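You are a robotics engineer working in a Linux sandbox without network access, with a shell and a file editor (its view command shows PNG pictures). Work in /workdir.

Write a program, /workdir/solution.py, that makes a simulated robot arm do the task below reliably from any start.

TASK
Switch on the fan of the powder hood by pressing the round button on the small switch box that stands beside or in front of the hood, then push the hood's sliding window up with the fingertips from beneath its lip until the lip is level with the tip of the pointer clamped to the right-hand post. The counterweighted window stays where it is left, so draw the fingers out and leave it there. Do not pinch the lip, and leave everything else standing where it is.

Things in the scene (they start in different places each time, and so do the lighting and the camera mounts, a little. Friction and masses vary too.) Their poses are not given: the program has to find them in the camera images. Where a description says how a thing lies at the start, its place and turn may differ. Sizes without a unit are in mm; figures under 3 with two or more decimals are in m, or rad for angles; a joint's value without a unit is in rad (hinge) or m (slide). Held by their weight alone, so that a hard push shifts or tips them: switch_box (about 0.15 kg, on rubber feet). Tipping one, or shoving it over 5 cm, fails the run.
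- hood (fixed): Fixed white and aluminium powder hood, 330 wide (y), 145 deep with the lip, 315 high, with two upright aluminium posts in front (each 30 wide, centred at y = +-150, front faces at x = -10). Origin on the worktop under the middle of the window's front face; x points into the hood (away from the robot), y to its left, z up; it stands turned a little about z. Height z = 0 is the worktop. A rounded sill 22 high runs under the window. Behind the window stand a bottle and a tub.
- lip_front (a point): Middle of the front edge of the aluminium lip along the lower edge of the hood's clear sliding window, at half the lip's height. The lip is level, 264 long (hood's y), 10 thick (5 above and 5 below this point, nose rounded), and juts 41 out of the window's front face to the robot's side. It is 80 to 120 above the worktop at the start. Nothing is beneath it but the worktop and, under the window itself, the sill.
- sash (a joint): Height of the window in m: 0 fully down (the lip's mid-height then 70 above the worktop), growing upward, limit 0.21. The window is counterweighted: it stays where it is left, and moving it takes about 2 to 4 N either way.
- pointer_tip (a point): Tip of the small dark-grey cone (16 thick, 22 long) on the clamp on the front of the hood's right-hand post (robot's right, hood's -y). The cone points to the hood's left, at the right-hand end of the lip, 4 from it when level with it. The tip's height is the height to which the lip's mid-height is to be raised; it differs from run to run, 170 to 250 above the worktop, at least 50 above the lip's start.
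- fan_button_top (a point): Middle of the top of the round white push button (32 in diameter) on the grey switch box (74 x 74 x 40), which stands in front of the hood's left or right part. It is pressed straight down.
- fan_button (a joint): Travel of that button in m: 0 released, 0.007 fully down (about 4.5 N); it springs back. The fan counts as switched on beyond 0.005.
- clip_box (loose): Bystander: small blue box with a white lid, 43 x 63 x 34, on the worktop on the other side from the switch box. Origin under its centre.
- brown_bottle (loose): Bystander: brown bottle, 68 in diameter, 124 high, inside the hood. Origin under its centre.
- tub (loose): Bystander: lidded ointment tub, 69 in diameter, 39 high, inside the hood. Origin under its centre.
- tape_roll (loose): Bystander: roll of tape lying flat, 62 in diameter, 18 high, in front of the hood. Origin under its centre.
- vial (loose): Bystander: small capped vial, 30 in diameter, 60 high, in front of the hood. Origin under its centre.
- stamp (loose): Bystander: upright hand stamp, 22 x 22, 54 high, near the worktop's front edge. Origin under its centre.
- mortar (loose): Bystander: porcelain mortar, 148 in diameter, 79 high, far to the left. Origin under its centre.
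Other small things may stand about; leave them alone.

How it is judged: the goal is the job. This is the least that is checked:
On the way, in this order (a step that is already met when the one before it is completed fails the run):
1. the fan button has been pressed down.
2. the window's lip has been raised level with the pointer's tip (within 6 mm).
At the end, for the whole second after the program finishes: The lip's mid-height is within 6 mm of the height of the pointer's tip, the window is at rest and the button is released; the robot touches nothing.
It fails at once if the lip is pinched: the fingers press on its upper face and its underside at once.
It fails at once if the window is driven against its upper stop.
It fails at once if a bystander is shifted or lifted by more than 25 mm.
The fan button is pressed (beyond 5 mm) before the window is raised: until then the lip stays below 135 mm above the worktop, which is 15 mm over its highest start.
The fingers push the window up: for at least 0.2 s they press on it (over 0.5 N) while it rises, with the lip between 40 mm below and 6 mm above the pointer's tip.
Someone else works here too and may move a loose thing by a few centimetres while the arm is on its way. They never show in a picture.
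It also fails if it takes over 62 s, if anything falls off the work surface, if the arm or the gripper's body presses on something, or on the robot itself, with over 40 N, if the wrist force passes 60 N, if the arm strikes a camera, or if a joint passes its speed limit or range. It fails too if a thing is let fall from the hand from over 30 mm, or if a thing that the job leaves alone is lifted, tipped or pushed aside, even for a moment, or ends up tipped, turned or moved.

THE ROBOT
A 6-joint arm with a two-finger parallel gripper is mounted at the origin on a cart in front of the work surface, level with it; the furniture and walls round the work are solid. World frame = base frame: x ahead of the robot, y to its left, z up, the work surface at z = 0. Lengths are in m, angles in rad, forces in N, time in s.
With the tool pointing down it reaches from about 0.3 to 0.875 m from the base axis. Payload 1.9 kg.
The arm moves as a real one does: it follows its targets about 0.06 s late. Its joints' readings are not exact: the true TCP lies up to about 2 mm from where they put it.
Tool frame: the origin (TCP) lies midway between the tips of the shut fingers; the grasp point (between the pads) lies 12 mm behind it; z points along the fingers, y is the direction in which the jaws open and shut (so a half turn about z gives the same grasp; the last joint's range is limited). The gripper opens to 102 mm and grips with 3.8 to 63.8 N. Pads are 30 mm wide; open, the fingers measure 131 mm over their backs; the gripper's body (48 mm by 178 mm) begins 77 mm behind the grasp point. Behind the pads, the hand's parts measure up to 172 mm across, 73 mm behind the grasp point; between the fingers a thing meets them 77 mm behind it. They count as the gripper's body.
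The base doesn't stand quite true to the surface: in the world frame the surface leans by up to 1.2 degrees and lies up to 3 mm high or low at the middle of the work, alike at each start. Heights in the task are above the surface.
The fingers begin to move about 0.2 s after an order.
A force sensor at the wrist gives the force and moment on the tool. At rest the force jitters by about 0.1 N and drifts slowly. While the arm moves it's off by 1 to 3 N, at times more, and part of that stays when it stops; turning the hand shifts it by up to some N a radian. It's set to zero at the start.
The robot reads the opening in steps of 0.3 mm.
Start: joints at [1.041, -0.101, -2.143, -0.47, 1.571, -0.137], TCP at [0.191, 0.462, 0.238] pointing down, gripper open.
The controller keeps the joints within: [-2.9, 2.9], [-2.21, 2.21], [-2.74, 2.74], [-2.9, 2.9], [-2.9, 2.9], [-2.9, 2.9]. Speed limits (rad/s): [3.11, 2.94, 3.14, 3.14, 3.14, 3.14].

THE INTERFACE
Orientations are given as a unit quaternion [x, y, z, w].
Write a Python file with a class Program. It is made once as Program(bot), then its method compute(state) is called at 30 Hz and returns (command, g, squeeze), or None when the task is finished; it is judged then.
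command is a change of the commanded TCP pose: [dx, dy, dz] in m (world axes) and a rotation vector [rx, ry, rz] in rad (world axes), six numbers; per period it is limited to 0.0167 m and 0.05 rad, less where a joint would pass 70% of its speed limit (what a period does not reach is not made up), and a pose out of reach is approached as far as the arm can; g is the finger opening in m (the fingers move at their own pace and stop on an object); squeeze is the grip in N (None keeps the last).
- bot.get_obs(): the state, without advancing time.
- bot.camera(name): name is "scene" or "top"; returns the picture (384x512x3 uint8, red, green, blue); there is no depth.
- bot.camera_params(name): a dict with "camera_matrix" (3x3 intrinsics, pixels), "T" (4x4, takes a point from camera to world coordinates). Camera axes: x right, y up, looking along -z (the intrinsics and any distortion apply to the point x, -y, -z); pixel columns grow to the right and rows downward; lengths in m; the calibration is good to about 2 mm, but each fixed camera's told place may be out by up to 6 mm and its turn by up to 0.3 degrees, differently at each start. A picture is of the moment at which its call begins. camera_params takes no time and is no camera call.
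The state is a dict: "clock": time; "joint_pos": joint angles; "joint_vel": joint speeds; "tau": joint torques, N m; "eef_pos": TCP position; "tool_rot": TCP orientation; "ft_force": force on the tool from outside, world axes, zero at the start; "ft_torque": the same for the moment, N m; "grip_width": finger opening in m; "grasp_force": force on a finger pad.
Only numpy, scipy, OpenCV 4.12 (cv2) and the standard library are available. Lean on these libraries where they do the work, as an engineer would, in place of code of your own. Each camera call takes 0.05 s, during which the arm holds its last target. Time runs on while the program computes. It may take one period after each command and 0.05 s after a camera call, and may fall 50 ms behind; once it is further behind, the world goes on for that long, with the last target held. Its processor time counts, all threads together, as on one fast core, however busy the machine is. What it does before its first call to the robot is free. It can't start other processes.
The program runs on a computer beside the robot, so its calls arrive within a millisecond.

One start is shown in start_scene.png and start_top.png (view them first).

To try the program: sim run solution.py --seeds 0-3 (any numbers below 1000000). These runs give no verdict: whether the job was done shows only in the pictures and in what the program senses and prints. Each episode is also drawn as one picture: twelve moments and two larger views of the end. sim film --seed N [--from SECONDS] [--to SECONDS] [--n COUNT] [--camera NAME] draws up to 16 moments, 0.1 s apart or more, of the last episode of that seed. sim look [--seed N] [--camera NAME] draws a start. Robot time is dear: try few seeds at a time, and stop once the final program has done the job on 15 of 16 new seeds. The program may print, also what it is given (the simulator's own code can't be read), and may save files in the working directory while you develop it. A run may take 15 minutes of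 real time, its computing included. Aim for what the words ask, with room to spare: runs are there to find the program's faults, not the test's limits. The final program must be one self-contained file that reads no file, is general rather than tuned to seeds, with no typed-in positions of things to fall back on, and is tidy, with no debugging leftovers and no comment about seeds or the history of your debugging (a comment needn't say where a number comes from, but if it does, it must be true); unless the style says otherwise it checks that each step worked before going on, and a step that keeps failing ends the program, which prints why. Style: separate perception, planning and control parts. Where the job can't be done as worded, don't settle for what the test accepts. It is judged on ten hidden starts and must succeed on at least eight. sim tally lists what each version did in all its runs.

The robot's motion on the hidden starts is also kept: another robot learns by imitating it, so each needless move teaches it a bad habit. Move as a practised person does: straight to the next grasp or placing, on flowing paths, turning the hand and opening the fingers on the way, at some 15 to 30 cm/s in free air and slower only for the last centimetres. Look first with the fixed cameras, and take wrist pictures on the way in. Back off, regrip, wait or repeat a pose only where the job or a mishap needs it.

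View /workdir/start_scene.png

View /workdir/start_top.png

```bash
cd /workdir; ls -la; sim --help; sim run --help; sim look --help; sim film --help; python3 -V; nproc
```

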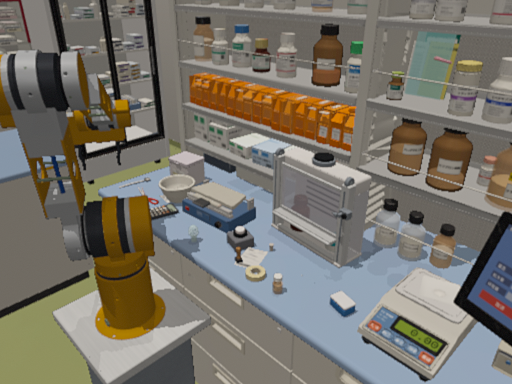

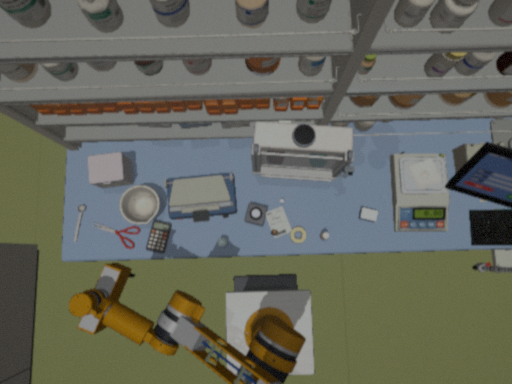

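```text
total 596
drwxr-xr-x  3 agent agent   4096 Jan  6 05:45 .
drwxr-xr-x 23 root  root    4096 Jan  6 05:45 ..
drwxr-xr-x  2 agent agent   4096 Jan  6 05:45 pics
-rw-r--r--  1 agent agent 296581 Jan  1  1970 start_scene.png
-rw-r--r--  1 agent agent 295341 Jan  1  1970 start_top.png
usage: sim [-h] {run,look,film,tally} ...

positional arguments:
  {run,look,film,tally}

options:
  -h, --help            show this help message and exit
usage: sim run [-h] [--seeds SEEDS] [--film] program

positional arguments:
  program

options:
  -h, --help     show this help message and exit
  --seeds SEEDS
  --film
usage: sim look [-h] [--seed SEED] [--camera CAMERA]

options:
  -h, --help       show this help message and exit
  --seed SEED
  --camera CAMERA
usage: sim film [-h] [--seed SEED] [--from START] [--to STOP] [--n N]
                [--camera CAMERA]

options:
  -h, --help       show this help message and exit
  --seed SEED
  --from START
  --to STOP
  --n N
  --camera CAMERA
Python 3.13.15
4
```

```bash
cd /workdir; cat > grab.py <<'E'
import numpy as np, cv2, pickle, os, time
class Program:
    def __init__(s,bot):
        s.bot=bot
    def compute(s,st):
        b=s.bot
        d={'st':st}
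        for n in ('scene','top'):
            d[n]=[b.camera(n) for _ in range(2)]; d[n+'_p']=b.camera_params(n)
            print(n,d[n+'_p'])
        print(st)
        os.makedirs('data',exist_ok=True)
        k=len(os.listdir('data'))
        pickle.dump(d,open(f'data/{k:03d}.pkl','wb'))
        return None
E
sim run grab.py --seeds 0-1; ls pics data
python3 -c "
import cv2
a=cv2.imread('start_scene.png');b=cv2.imread('start_top.png')
cv2.imwrite('/tmp/a.png',cv2.resize(a[135:305,210:390],None,fx=6,fy=6,interpolation=cv2.INTER_CUBIC))
cv2.imwrite('/tmp/b.png',cv2.resize(b[105:265,220:400],None,fx=6,fy=6,interpolation=cv2.INTER_CUBIC))"
```

View /tmp/a.png

View /tmp/b.png

```text
seed 0: ran (1.5 s)
  peaks (forces smoothed over 0.04 s; joint_speed as a share of its limit): {'wrist_N': 0.02, 'joint_speed': 0.0}
  printed:
    scene {'camera_matrix': array([[412.49437412,   0.        , 258.72913872],
           [  0.        , 412.49437412, 192.00649299],
           [  0.        ,   0.        ,   1.        ]]), 'T': array([[ 0.70980731,  0.34344008, -0.61499796, -0.36656506],
           [-0.70415481,  0.32311897, -0.63226588, -0.85824722],
           [-0.01842794,  0.88184071,  0.4711872 ,  0.81504771],
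           [ 0.        ,  0.        ,  0.        ,  1.        ]])}
    top {'camera_matrix': array([[385.37791571,   0.        , 260.41938414],
           [  0.        , 385.37791571, 192.14488726],
           [  0.        ,   0.        ,   1.        ]]), 'T': array([[ 0.00258336,  0.98485222, -0.17337657,  0.28567487],
           [-0.9998755 ,  0.0052428 ,  0.0148829 ,  0.07075149],
           [ 0.01556644,  0.17331654,  0.98474315,  1.45457723],
           [ 0.        ,  0.        ,  0.        ,  1.        ]])}
    {'clock': 0.0, 'joint_pos': array([ 1.04098335, -0.10091848, -2.1433874 , -0.4697881 ,  1.57079524,
           -0.13704083]), 'joint_vel': array([ 0.00147467, -0.00075458, -0.00311909,  0.00013542, -0.00250899,
           -0.00011763]), 'tau': array([ 5.49866606e-02, -1.52786864e+01,  1.93500373e+01, -4.51524879e+00,
            1.30235348e-02,  2.34991731e-03]), 'eef_pos': array([0.19112699, 0.46148885, 0.2377203 ]), 'tool_rot': array([ 8.31489537e-01,  5.55539613e-01, -8.47395724e-04,  4.12007813e-04]), 'ft_force': array([0., 0., 0.]), 'ft_torque': array([-3.60222632e-05, -5.06844752e-04,  3.06595662e-04]), 'grasp_force': 0.0, 'grip_width': 0.10207000000000001}
seed 1: ran (1.5 s)
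  peaks (forces smoothed over 0.04 s; joint_speed as a share of its limit): {'wrist_N': 0.02, 'joint_speed': 0.0}
  printed:
    scene {'camera_matrix': array([[412.49437412,   0.        , 258.72913872],
           [  0.        , 412.49437412, 192.00649299],
           [  0.        ,   0.        ,   1.        ]]), 'T': array([[ 0.71522859,  0.32331913, -0.61960698, -0.35039925],
           [-0.69885043,  0.34036312, -0.6290954 , -0.83982828],
           [ 0.00749279,  0.88295962,  0.46938915,  0.81750543],
           [ 0.        ,  0.        ,  0.        ,  1.        ]])}
    top {'camera_matrix': array([[385.37791571,   0.        , 260.41938414],
           [  0.        , 385.37791571, 192.14488726],
           [  0.        ,   0.        ,   1.        ]]), 'T': array([[-0.01913625,  0.98863156, -0.14913567,  0.28546022],
           [-0.99967033, -0.0163655 ,  0.01978398,  0.06000219],
           [ 0.01711839,  0.1494651 ,  0.98861881,  1.45023565],
           [ 0.        ,  0.        ,  0.        ,  1.        ]])}
    {'clock': 0.0, 'joint_pos': array([ 1.0410023 , -0.10090111, -2.14341382, -0.46980696,  1.57080059,
           -0.13699072]), 'joint_vel': array([-0.00055153,  0.00067375, -0.00268694,  0.00123294,  0.00312928,
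            0.00243897]), 'tau': array([ 5.61910535e-02, -1.52859694e+01,  1.93527862e+01, -4.51442399e+00,
            1.91608532e-02,  5.30035065e-03]), 'eef_pos': array([0.19111361, 0.46148709, 0.23770166]), 'tool_rot': array([ 8.31498186e-01,  5.55526646e-01, -8.59762683e-04,  4.15073567e-04]), 'ft_force': array([0., 0., 0.]), 'ft_torque': array([0.00587462, 0.00391619, 0.00221362]), 'grasp_force': 0.0, 'grip_width': 0.10207000000000001}
2 run
data:
000.pkl
001.pkl

pics:
```

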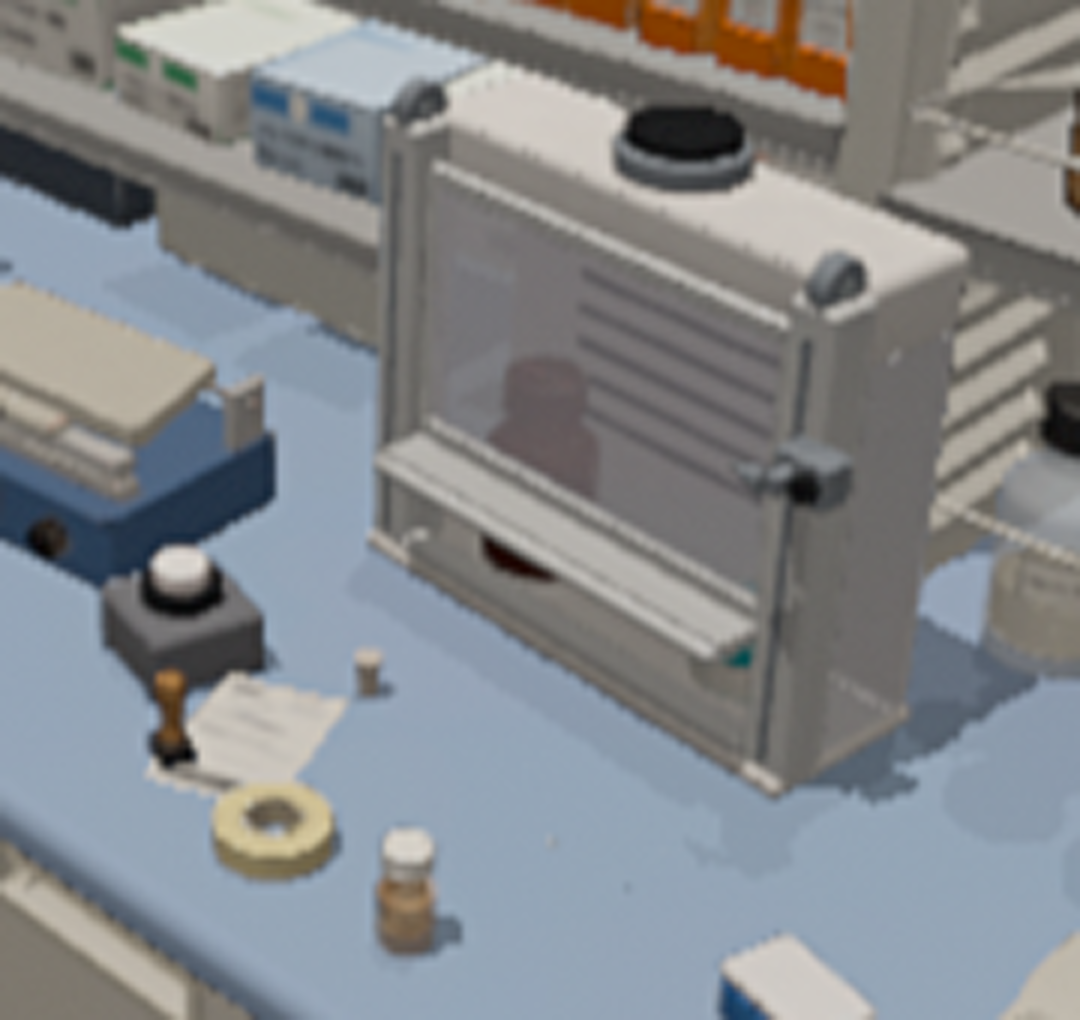

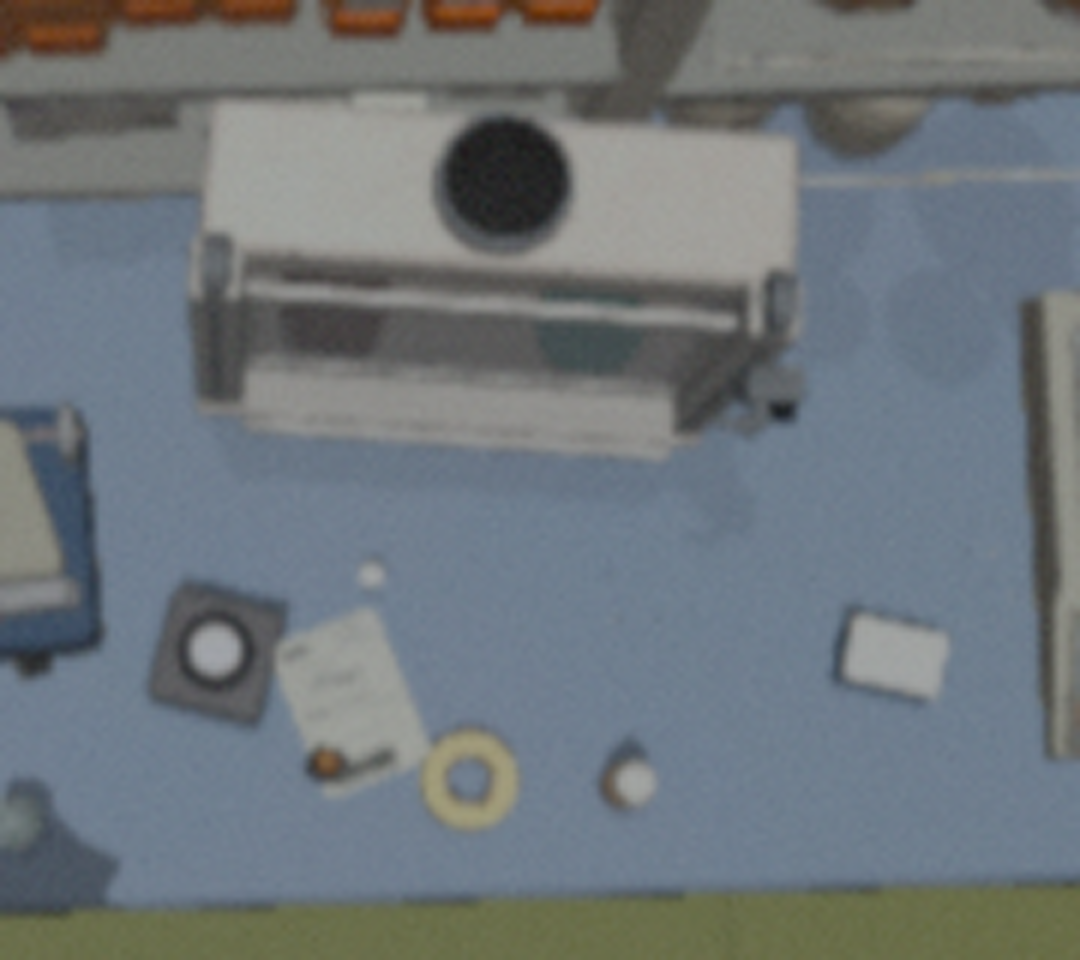

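```bash
cd /workdir; sim look --seed 1; sim look --seed 2 --camera top; ls -la pics; sim tally
```

```text
picture: /workdir/pics/look_1.png
picture: /workdir/pics/look_2.png
total 588
drwxr-xr-x 2 agent agent   4096 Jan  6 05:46 .
drwxr-xr-x 4 agent agent   4096 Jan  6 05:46 ..
-rw-r--r-- 1 agent agent 289500 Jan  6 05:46 look_1.png
-rw-r--r-- 1 agent agent 299992 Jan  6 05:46 look_2.png
version 1, grab.py: 2 runs, on seeds 0-1; peak wrist force 0 N, highest fall 0 mm, largest shift of a thing to be left alone 0 mm
The program as it stands hasn't run.
```

```bash
cd /workdir; sim run grab.py --seeds 2-15 | grep seed; python3 -c "
import cv2,pickle,glob,numpy as np
D=[pickle.load(open(f,'rb')) for f in sorted(glob.glob('data/*.pkl'))]
print(len(D))
for n,sl in (('scene',np.s_[125:325,200:420]),('top',np.s_[95:275,190:430])):
  im=[cv2.resize(d[n][0][sl][...,::-1],None,fx=2,fy=2,interpolation=cv2.INTER_CUBIC) for d in D]
  cv2.imwrite(f'/tmp/{n}.png',np.vstack([np.hstack(im[i*4:i*4+4]) for i in range(4)]))
  for d in D[:4]: print(n,np.std(d[n][0].astype(float)-d[n][1])/1.414)
for d in D: print(d['scene_p']['T'][:3,3].round(3),d['top_p']['T'][:3,3].round(3),d['scene_p']['camera_matrix'][0,0])
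"
```

View /tmp/scene.png

View /tmp/top.png

```text
seed 2: ran (1.5 s)
seed 3: ran (1.5 s)
seed 4: ran (1.5 s)
seed 5: ran (1.5 s)
seed 6: ran (1.5 s)
seed 7: ran (1.5 s)
seed 8: ran (1.5 s)
seed 9: ran (1.5 s)
seed 10: ran (1.5 s)
seed 11: ran (1.5 s)
seed 12: ran (1.5 s)
seed 13: ran (1.5 s)
seed 14: ran (1.5 s)
seed 15: ran (1.5 s)
16
scene 0.7227386244353888
scene 0.6467901334876438
scene 0.7615960277751208
scene 0.7790348547112406
top 2.0126830056356027
top 1.932276486148068
top 1.9757819063768158
top 1.9528627563524812
[-0.35  -0.84   0.818] [0.285 0.06  1.45 ] 412.49437412157266
[-0.367 -0.858  0.815] [0.286 0.071 1.455] 412.49437412157266
[-0.371 -0.858  0.824] [0.272 0.053 1.479] 412.49437412157266
[-0.362 -0.847  0.828] [0.287 0.052 1.474] 412.49437412157266
[-0.36  -0.831  0.816] [0.262 0.059 1.477] 412.49437412157266
[-0.355 -0.836  0.839] [0.288 0.058 1.447] 412.49437412157266
[-0.349 -0.83   0.84 ] [0.27  0.04  1.478] 412.49437412157266
[-0.38  -0.852  0.812] [0.287 0.069 1.447] 412.49437412157266
[-0.37  -0.826  0.815] [0.26  0.054 1.474] 412.49437412157266
[-0.381 -0.839  0.835] [0.261 0.065 1.469] 412.49437412157266
[-0.38  -0.837  0.814] [0.275 0.055 1.481] 412.49437412157266
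[-0.379 -0.834  0.836] [0.263 0.057 1.448] 412.49437412157266
[-0.35  -0.843  0.83 ] [0.267 0.051 1.48 ] 412.49437412157266
[-0.362 -0.84   0.817] [0.286 0.044 1.457] 412.49437412157266
[-0.361 -0.843  0.813] [0.262 0.054 1.448] 412.49437412157266
[-0.385 -0.845  0.812] [0.266 0.043 1.448] 412.49437412157266
```

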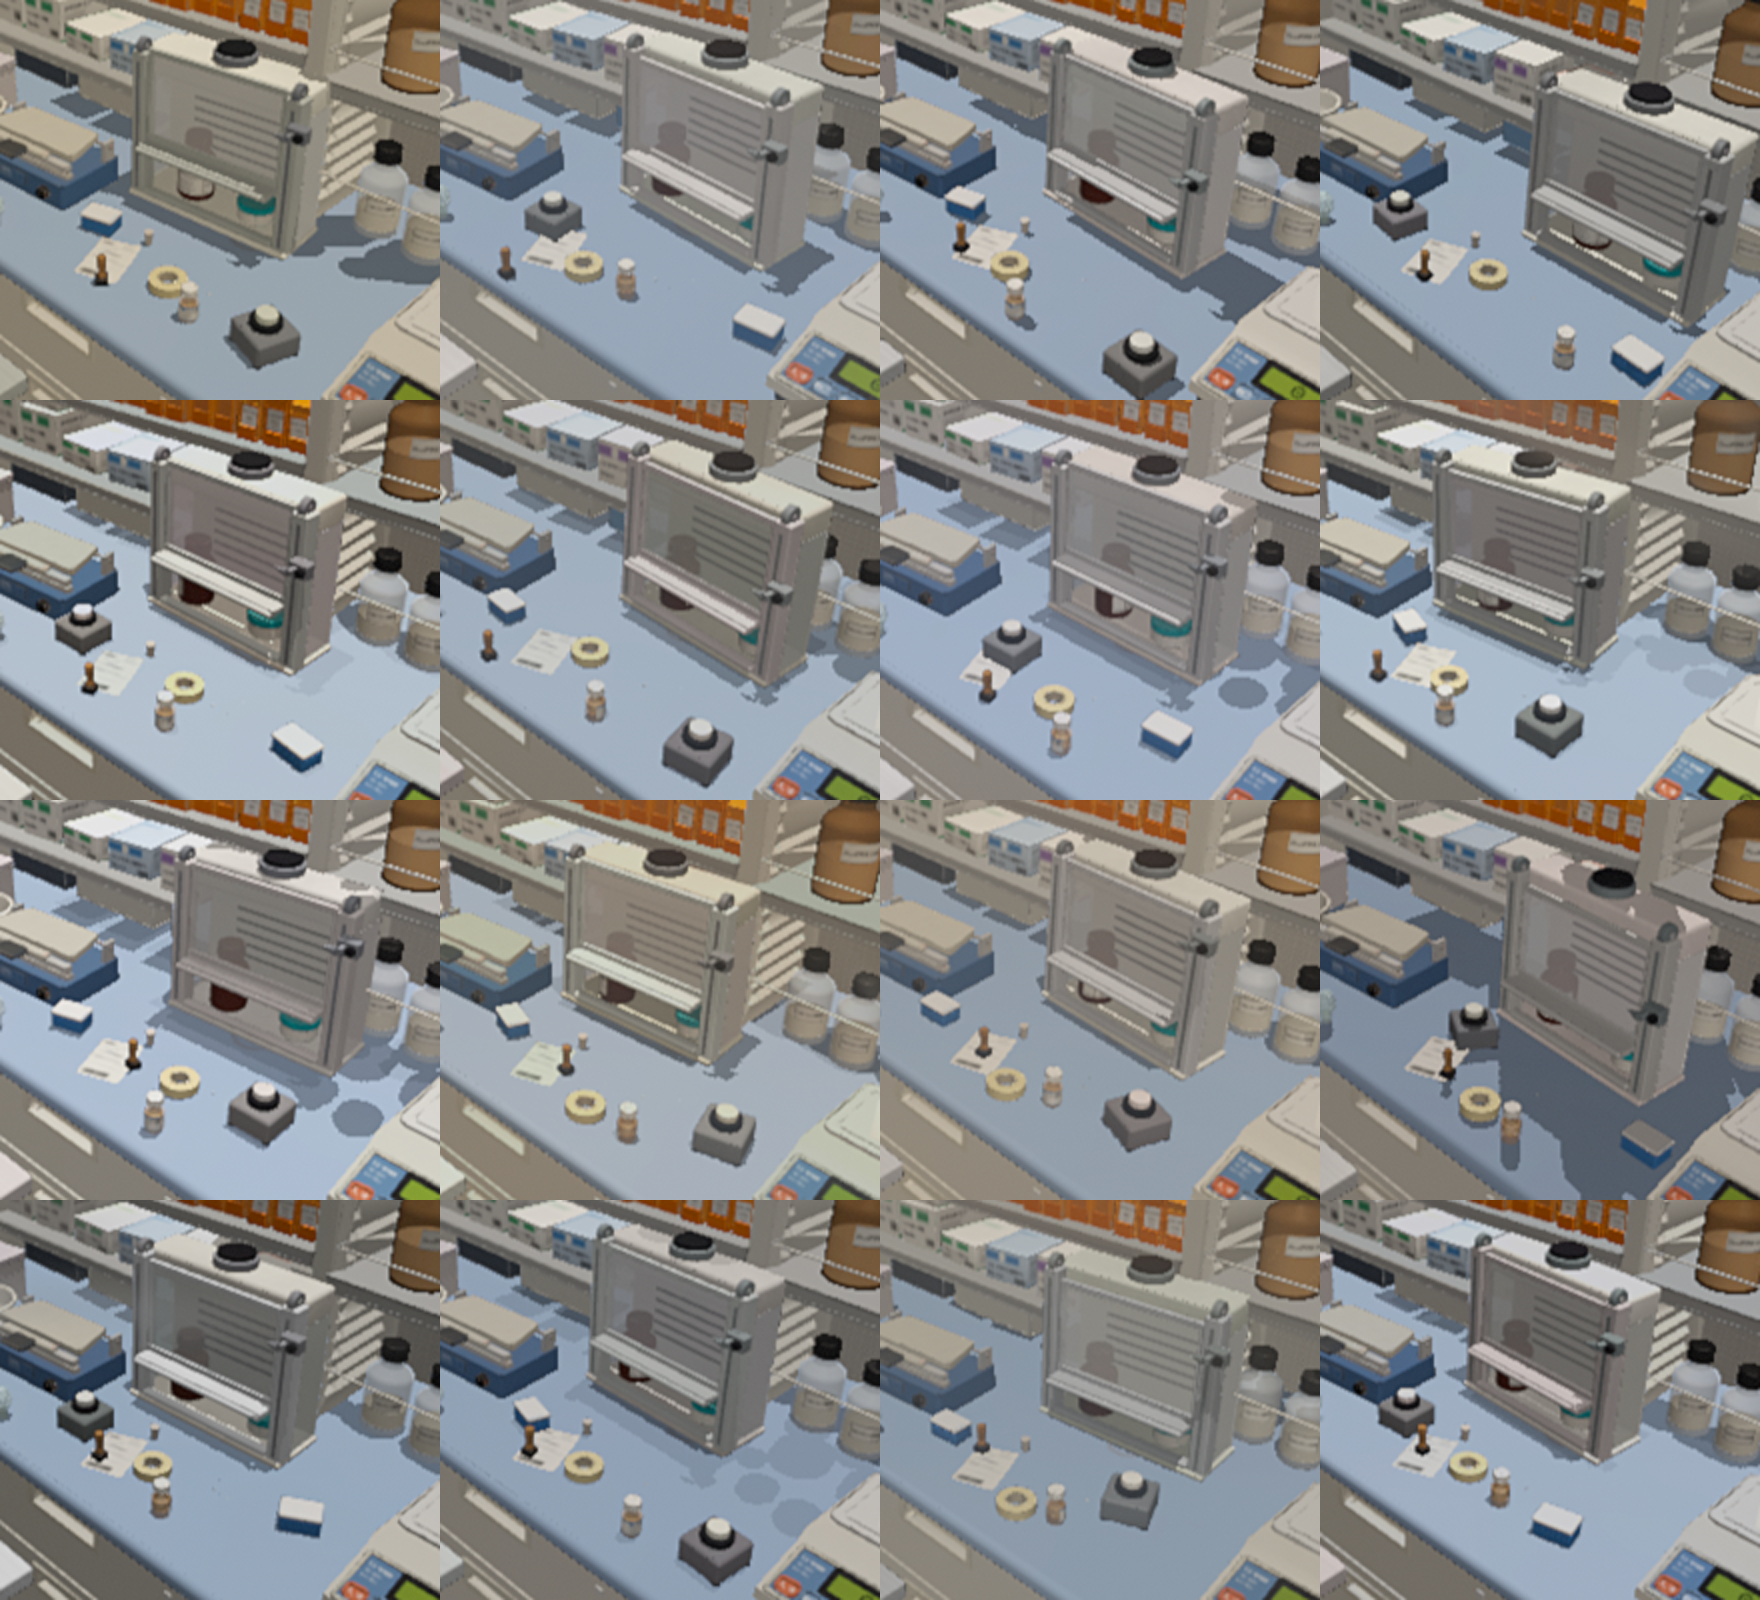

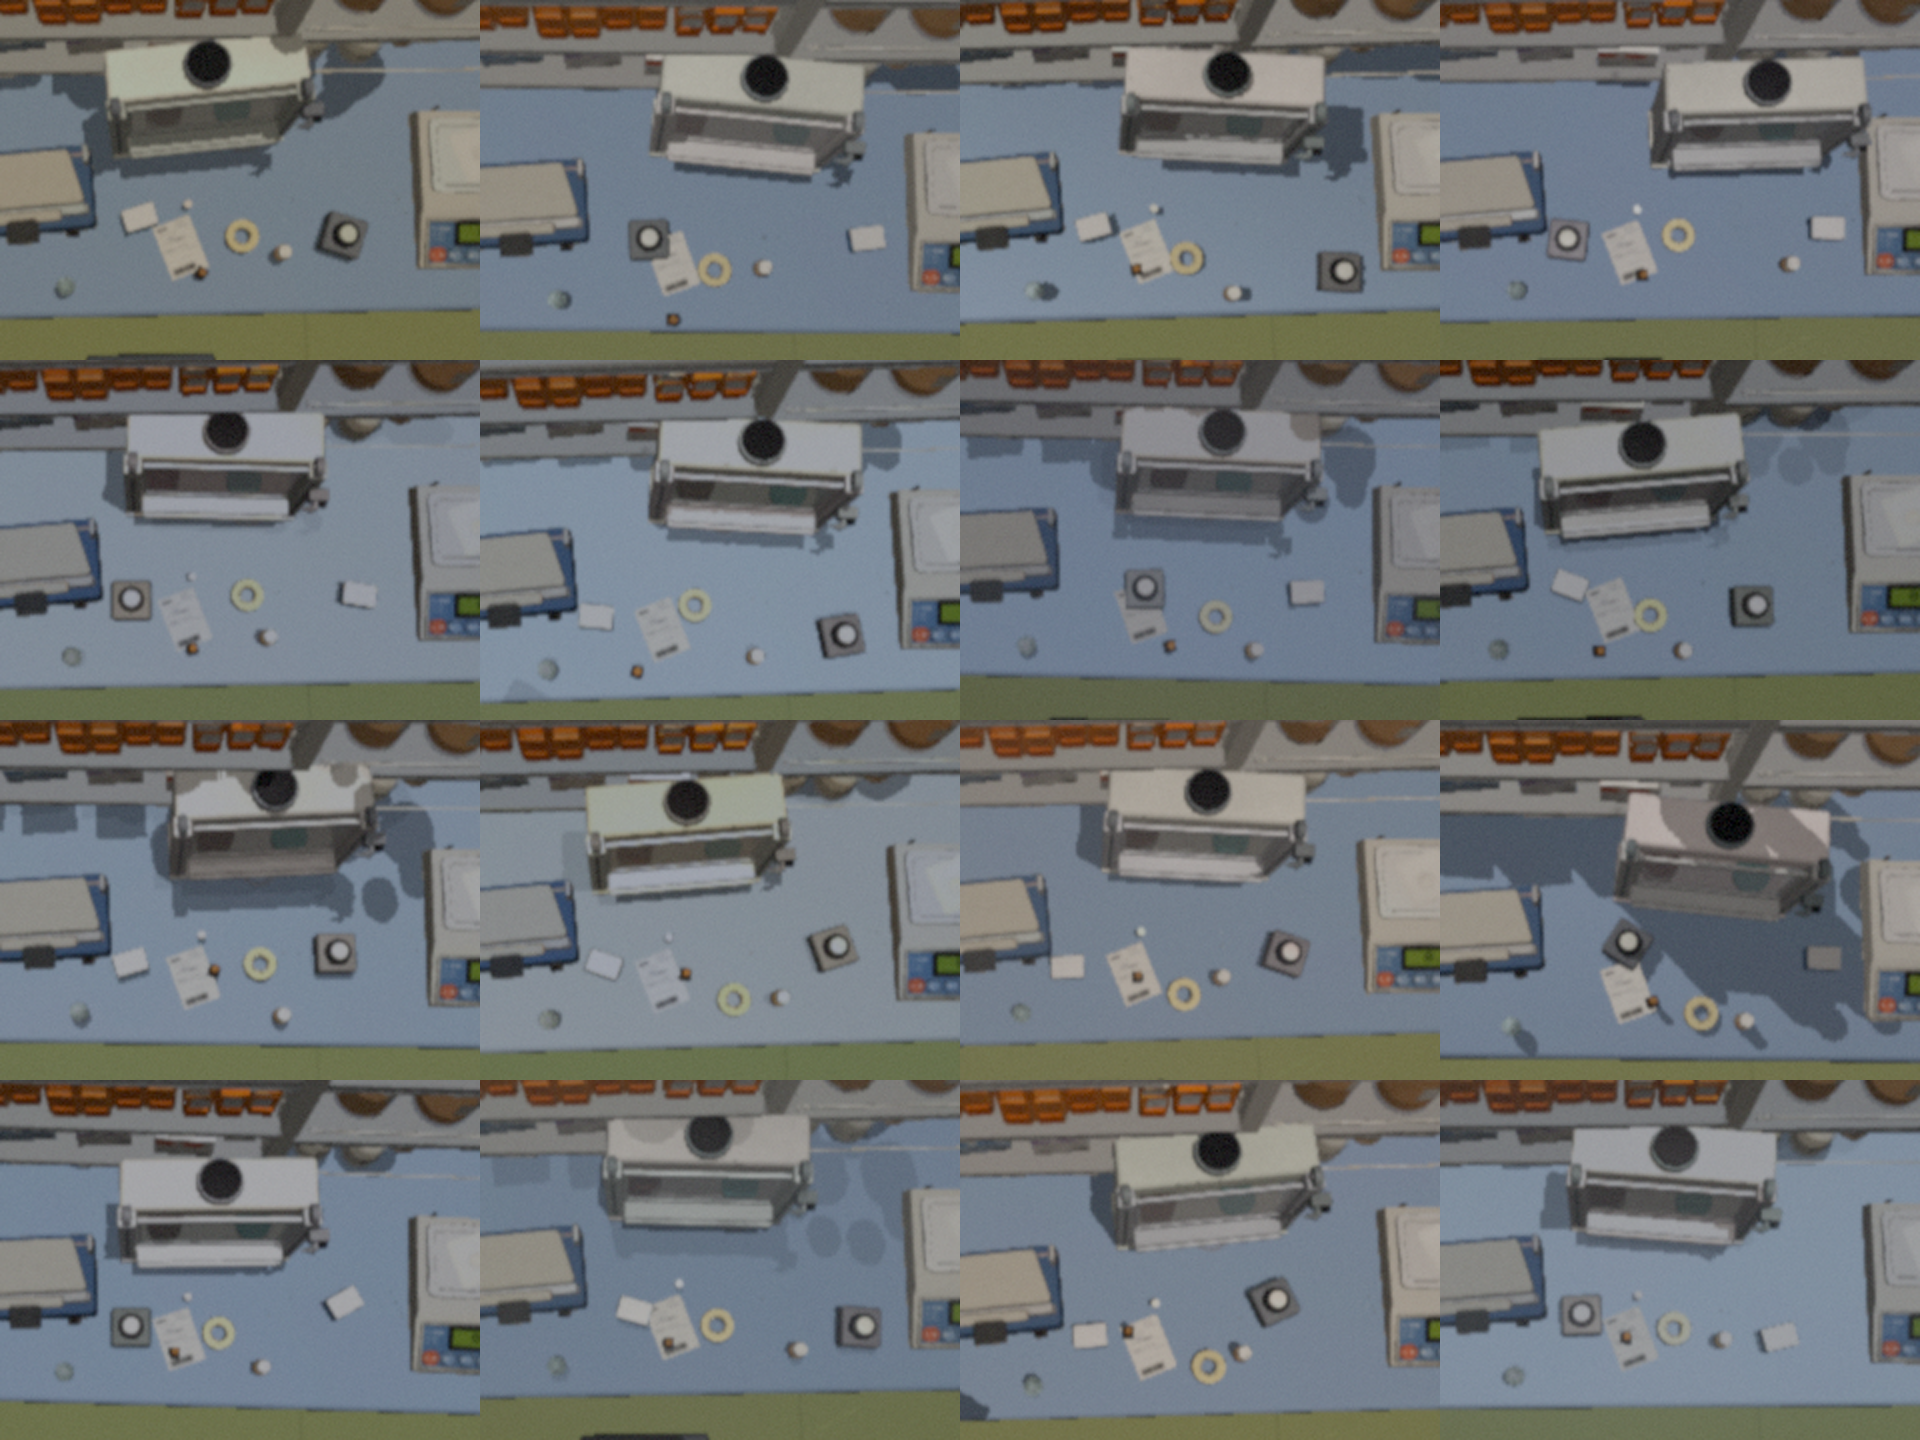

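```bash
cd /workdir; cat > probe.py <<'E'
import numpy as np, cv2, pickle
from scipy.spatial.transform import Rotation as R, Slerp
def ori(yaw,pitch,roll=0):
    z=np.array([np.cos(pitch),0,-np.sin(pitch)]); y=np.array([0,-1.,0])
    return R.from_euler('z',yaw)*R.from_matrix(np.c_[np.cross(y,z),y,z])*R.from_euler('z',roll)
class Program:
    def __init__(s,bot):
        s.bot=bot; s.g=s.run(); s.log=[]; s.im=[]
    def compute(s,st):
        s.st=st; s.log.append(st)
        return next(s.g,None)
    def run(s):
        p=s.st['eef_pos'].copy(); r=R.from_quat(s.st['tool_rot'])
        print(r.as_matrix())
        d=np.radians
        for P,Q,T in [((.40,.15,.2),ori(d(10),d(70),0),2.),((.42,-.1,.22),ori(0,d(35)),2),((.42,-.15,.2),ori(d(10),d(25),d(20)),1.5),((.35,-.3,.25),ori(d(-30),d(90)),2.5)]:
            P=np.array(P); sl=Slerp([0,1],R.concatenate([r,Q])); p0=p.copy(); n=int(T*30)
            for i in range(1,n+11):
                u=min(i/n,1); u=u*u*(3-2*u)
                pn=p0+(P-p0)*u; rn=sl(u)
                yield np.r_[pn-p,(rn*r.inv()).as_rotvec()],0.,20
                p,r=pn,rn
            print(s.st['joint_pos'],s.st['eef_pos'],s.st['ft_force'],s.st['grip_width'])
            s.im.append({n:(s.bot.camera(n),s.bot.camera_params(n)) for n in('scene','top')}|{'st':s.st})
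        pickle.dump((s.log,s.im),open('probe.pkl','wb'))
E
sim run probe.py --seeds 0; ls pics; python3 -c "
import cv2,pickle,numpy as np
l,im=pickle.load(open('probe.pkl','rb'))
cv2.imwrite('/tmp/a.png',np.vstack([np.hstack([cv2.resize(i[n][0][s][...,::-1],None,fx=2,fy=2,interpolation=cv2.INTER_CUBIC) for i in im[:3]]) for n,s in(('scene',np.s_[60:360,60:380]),('top',np.s_[84:384,130:450]))]))"
```

View /tmp/a.png

```text
seed 0: ran (11.03 s)
  peaks (forces smoothed over 0.04 s; joint_speed as a share of its limit): {'wrist_N': 3.26, 'joint_speed': 0.6}
  printed:
    [[ 3.82750040e-01  9.23851450e-01 -9.51428033e-04]
     [ 9.23850054e-01 -3.82751136e-01 -1.62668416e-03]
     [-1.86697468e-03 -2.56363414e-04 -9.99998224e-01]]
    [ 0.20555486 -0.23844257 -2.70107407 -1.24276297  1.55990248  0.0288232 ] [0.39997575 0.15049292 0.2008026 ] [ 0.86213618 -0.32035544  0.2368737 ] 0.000346
    [-0.52556804  0.65306244 -2.67480988 -2.62397762  1.98129063 -0.33118031] [ 0.47531165 -0.08599721  0.23551789] [ 0.38997417 -1.08504681  0.98964449] 0.000346
    [-0.80197705  0.91116108 -2.55137951 -2.73328228  2.40901558 -0.23569848] [ 0.47527126 -0.13643847  0.21500464] [ 0.6213017  -1.18014589  1.36547372] 0.000346
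    [-0.74762042 -0.13747511 -2.0784163  -0.34675352  1.55992175 -0.22382238] [ 0.40512697 -0.28603766  0.26497457] [ 1.13338636 -1.57914805 -0.08532012] 0.000346
seed 0 drawn, picture: /workdir/pics/film_17_0.png
1 run
film_17_0.png
look_1.png
look_2.png
```

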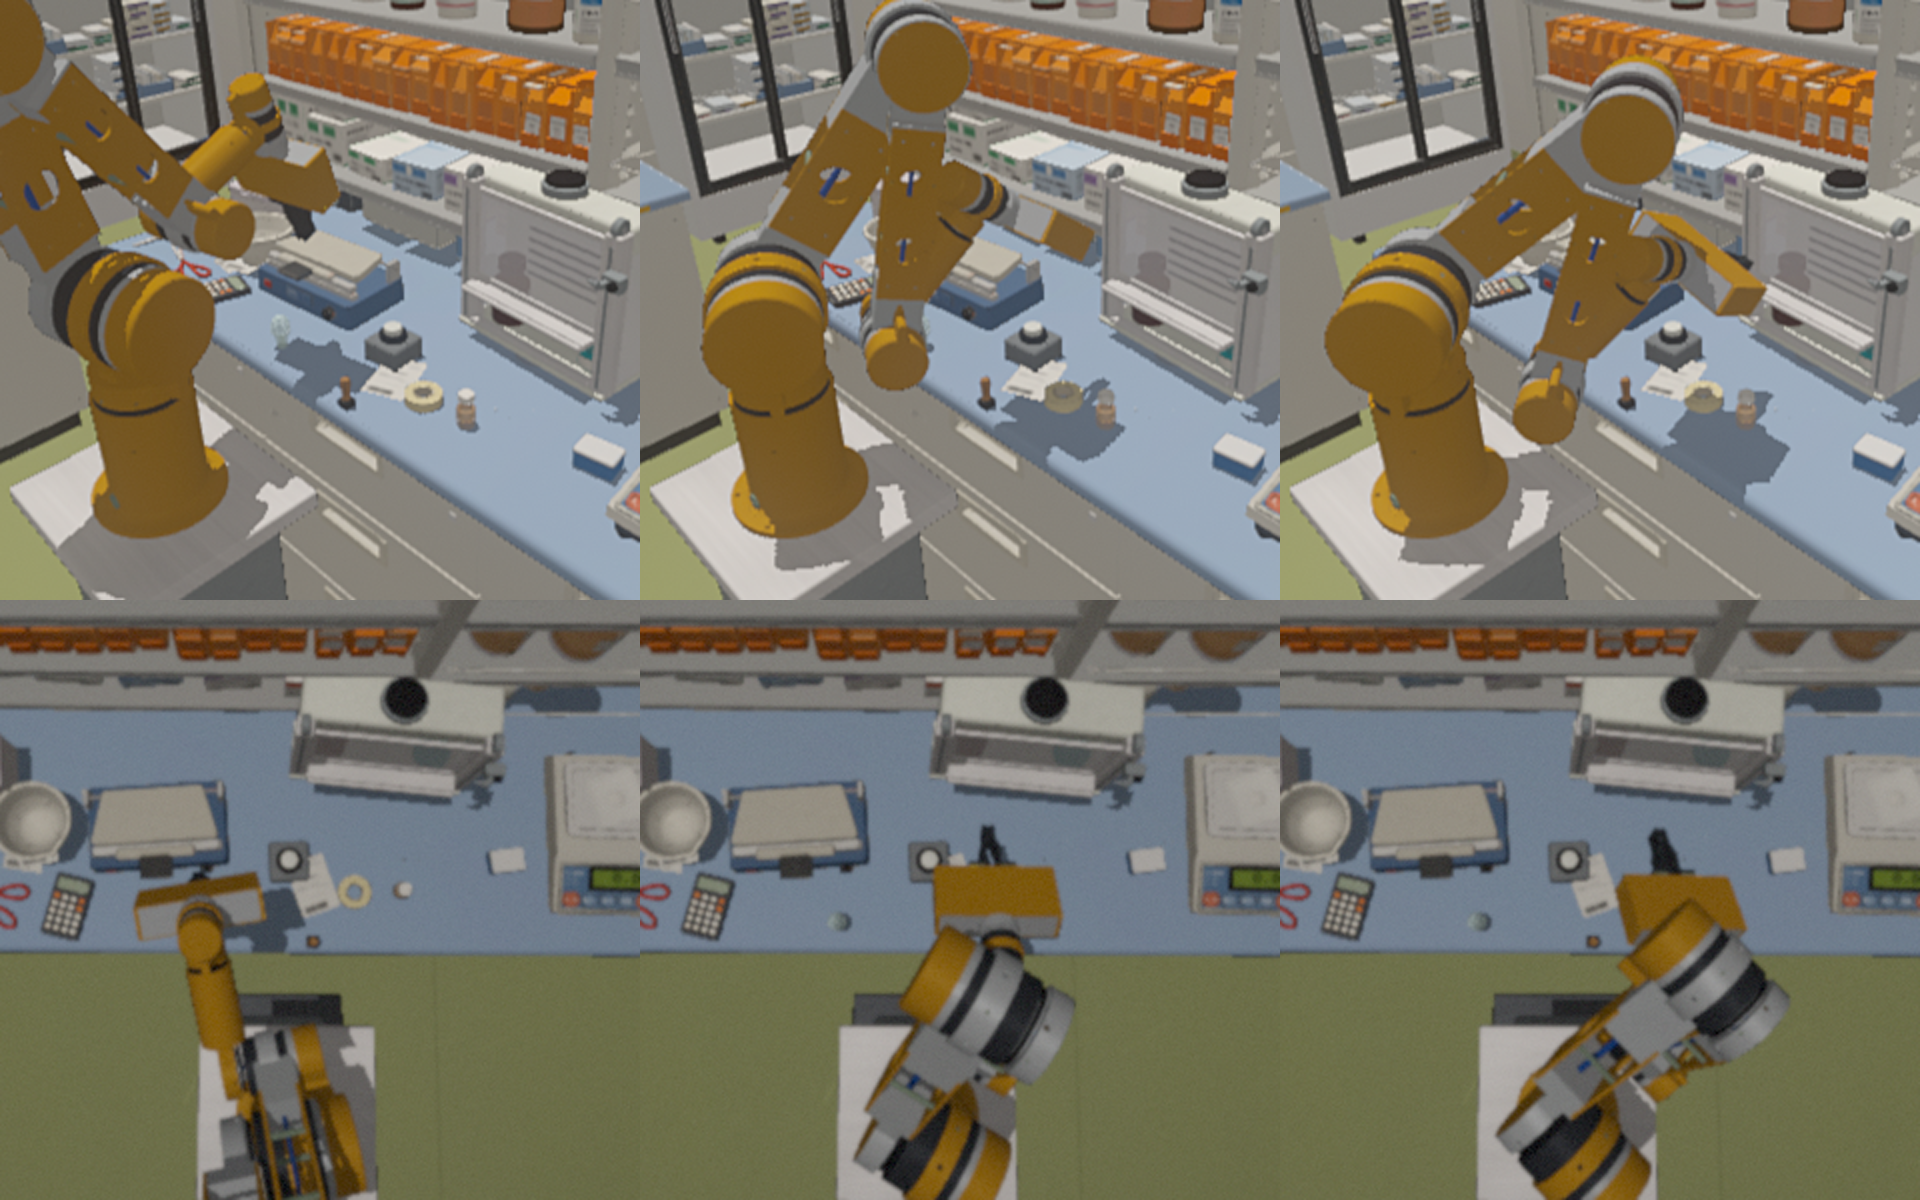

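```bash
cd /workdir; cat > fitk.py <<'E'
import pickle,numpy as np
from scipy.spatial.transform import Rotation as R
from scipy.optimize import least_squares
l,im=pickle.load(open('probe.pkl','rb'))
Q=np.array([s['joint_pos'] for s in l]);P=np.array([s['eef_pos'] for s in l]);O=R.from_quat([s['tool_rot'] for s in l])
def rot(a,v): return R.from_rotvec(np.outer(v,a))
import itertools
best=[]
for s2,s3,s4,s5,s6 in itertools.product([1,-1],repeat=5):
  for a5 in ([0,0,1],[1,0,0]):
    r=rot([0,0,1],Q[:,0])*rot([0,1,0],s2*Q[:,1]+s3*Q[:,2]+s4*Q[:,3])*rot(a5,s5*Q[:,4])*rot([0,1,0],s6*Q[:,5])
    e=r.inv()*O; m=e.mean(); best.append(((m.inv()*e).magnitude().max(),s2,s3,s4,s5,s6,a5,m.as_matrix().round(3)))
best.sort(key=lambda b:b[0]); print(best[:2])
_,s2,s3,s4,s5,s6,a5,_=best[0]
r1=rot([0,0,1],Q[:,0]); r2=r1*rot([0,1,0],s2*Q[:,1]); r3=r2*rot([0,1,0],s3*Q[:,2]); r4=r3*rot([0,1,0],s4*Q[:,3]); r5=r4*rot(a5,s5*Q[:,4])
cols=[np.tile([0,0,1.],(len(Q),1)),r1.apply([1,0,0]),r1.apply([0,1,0]),r2.apply([0,0,1]),r2.apply([1,0,0]),r3.apply([0,0,1]),r3.apply([1,0,0]),r4.apply([0,0,1]),r4.apply([1,0,0]),O.apply([0,0,1]),O.apply([1,0,0]),O.apply([0,1,0])]
A=np.stack([c.ravel() for c in cols],1); x=np.linalg.lstsq(A,P.ravel(),rcond=None)[0]; print(x.round(4),np.abs(A@x-P.ravel()).max())
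for s in l[::8]: print(round(s['clock'],2),s['joint_pos'].round(2),s['eef_pos'].round(3),s['ft_force'].round(2))
E
python3 fitk.py
```

View /workdir/pics/film_17_0.png

```text
[(np.float64(1.041481514324134e-15), 1, -1, 1, 1, -1, [0, 0, 1], array([[-0., -1., -0.],
       [-0.,  0., -1.],
       [ 1., -0., -0.]])), (np.float64(0.44969779494314444), 1, -1, 1, 1, 1, [0, 0, 1], array([[ 0.382, -0.924,  0.   ],
       [-0.   , -0.   , -1.   ],
       [ 0.924,  0.382, -0.   ]]))]
[0.287  0.     0.0683 0.3561 0.     0.3591 0.     0.2112 0.     0.24
 0.     0.    ] 6.661338147750939e-16
0.0 [ 1.04 -0.1  -2.14 -0.47  1.57 -0.14] [0.191 0.461 0.238] [0. 0. 0.]
0.27 [ 1.02 -0.12 -2.17 -0.49  1.57 -0.13] [0.197 0.453 0.236] [-0.1   0.25 -0.6 ]
0.53 [ 0.95 -0.2  -2.27 -0.56  1.55 -0.09] [0.221 0.417 0.233] [-0.43  1.3  -2.63]
0.8 [ 0.82 -0.29 -2.41 -0.65  1.54 -0.05] [0.256 0.365 0.227] [-0.76  0.47 -1.12]
1.07 [ 0.66 -0.37 -2.53 -0.78  1.53 -0.02] [0.297 0.304 0.22 ] [0.09 2.37 0.22]
1.33 [ 0.48 -0.38 -2.63 -0.93  1.53 -0.  ] [0.338 0.242 0.213] [-1.32 -0.1  -0.34]
1.6 [ 0.32 -0.33 -2.68 -1.09  1.54  0.01] [0.373 0.191 0.207] [1.06 0.52 1.11]
1.87 [ 0.22 -0.26 -2.7  -1.21  1.56  0.03] [0.395 0.157 0.202] [ 1.78 -1.38  0.49]
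2.13 [ 0.2  -0.24 -2.7  -1.24  1.56  0.03] [0.4   0.15  0.201] [ 0.76 -0.6   0.39]
2.5 [ 0.21 -0.24 -2.7  -1.24  1.56  0.03] [0.4   0.151 0.201] [ 0.55 -0.72 -0.14]
2.77 [ 0.17 -0.23 -2.73 -1.32  1.57  0.  ] [0.401 0.138 0.203] [ 1.84  0.92 -0.74]
3.03 [ 0.09 -0.17 -2.74 -1.46  1.58 -0.05] [0.422 0.112 0.214] [ 1.45 -1.63  2.68]
3.3 [-0.02 -0.03 -2.74 -1.69  1.63 -0.12] [0.448 0.072 0.224] [ 1.28 -1.57  0.51]
3.57 [-0.16  0.18 -2.74 -2.01  1.7  -0.2 ] [0.466 0.025 0.229] [ 1.13 -2.87  0.61]
3.83 [-0.32  0.4  -2.74 -2.31  1.81 -0.27] [ 0.47  -0.023  0.23 ] [ 1.6  -1.36  1.46]
4.1 [-0.45  0.56 -2.71 -2.52  1.91 -0.31] [ 0.473 -0.061  0.232] [ 1.1  -1.84  1.04]
4.37 [-0.52  0.65 -2.68 -2.61  1.97 -0.33] [ 0.475 -0.084  0.233] [-0.2  -1.07  0.36]
4.63 [-0.53  0.65 -2.67 -2.62  1.98 -0.33] [ 0.475 -0.086  0.235] [ 0.74 -0.82  1.05]
5.0 [-0.53  0.65 -2.67 -2.63  1.99 -0.33] [ 0.476 -0.086  0.236] [ 0.79 -0.98  1.24]
5.27 [-0.57  0.69 -2.66 -2.65  2.04 -0.32] [ 0.475 -0.092  0.233] [ 1.24 -2.13  1.13]
5.53 [-0.64  0.75 -2.64 -2.68  2.15 -0.31] [ 0.475 -0.104  0.228] [ 0.86 -1.33  1.94]
5.8 [-0.71  0.82 -2.61 -2.71  2.26 -0.28] [ 0.475 -0.118  0.222] [ 1.14 -1.45  1.56]
6.07 [-0.77  0.88 -2.57 -2.73  2.35 -0.25] [ 0.475 -0.13   0.217] [ 0.35 -0.64  1.63]
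6.33 [-0.8   0.91 -2.55 -2.73  2.4  -0.24] [ 0.475 -0.136  0.215] [-0.02 -1.67  1.55]
6.6 [-0.8   0.91 -2.55 -2.73  2.41 -0.24] [ 0.475 -0.136  0.215] [ 0.44 -1.31  1.28]
6.97 [-0.8   0.9  -2.56 -2.72  2.41 -0.24] [ 0.475 -0.137  0.215] [ 0.37 -1.3   1.09]
7.23 [-0.8   0.78 -2.61 -2.58  2.36 -0.27] [ 0.471 -0.144  0.217] [0.43 0.07 0.68]
7.5 [-0.81  0.51 -2.68 -2.26  2.28 -0.32] [ 0.464 -0.16   0.222] [ 0.26 -0.86  1.24]
7.77 [-0.81  0.15 -2.68 -1.79  2.16 -0.35] [ 0.454 -0.181  0.23 ] [-0.16 -0.64  0.99]
8.03 [-0.79 -0.11 -2.61 -1.33  2.02 -0.35] [ 0.443 -0.204  0.24 ] [ 0.68 -2.09  0.02]
8.3 [-0.78 -0.22 -2.47 -0.97  1.88 -0.33] [ 0.432 -0.228  0.248] [ 1.8  -2.17  0.75]
8.57 [-0.76 -0.23 -2.33 -0.7   1.75 -0.3 ] [ 0.422 -0.25   0.255] [ 1.83 -2.1  -0.9 ]
8.83 [-0.75 -0.19 -2.2  -0.51  1.65 -0.26] [ 0.413 -0.269  0.26 ] [ 0.77 -1.37 -0.94]
9.1 [-0.75 -0.15 -2.11 -0.39  1.58 -0.24] [ 0.407 -0.281  0.264] [ 0.38 -2.05 -0.  ]
9.37 [-0.75 -0.14 -2.08 -0.35  1.56 -0.22] [ 0.405 -0.286  0.265] [ 1.23 -1.68  0.01]
9.63 [-0.75 -0.14 -2.08 -0.35  1.56 -0.22] [ 0.405 -0.286  0.265] [ 1.13 -1.58 -0.09]
```

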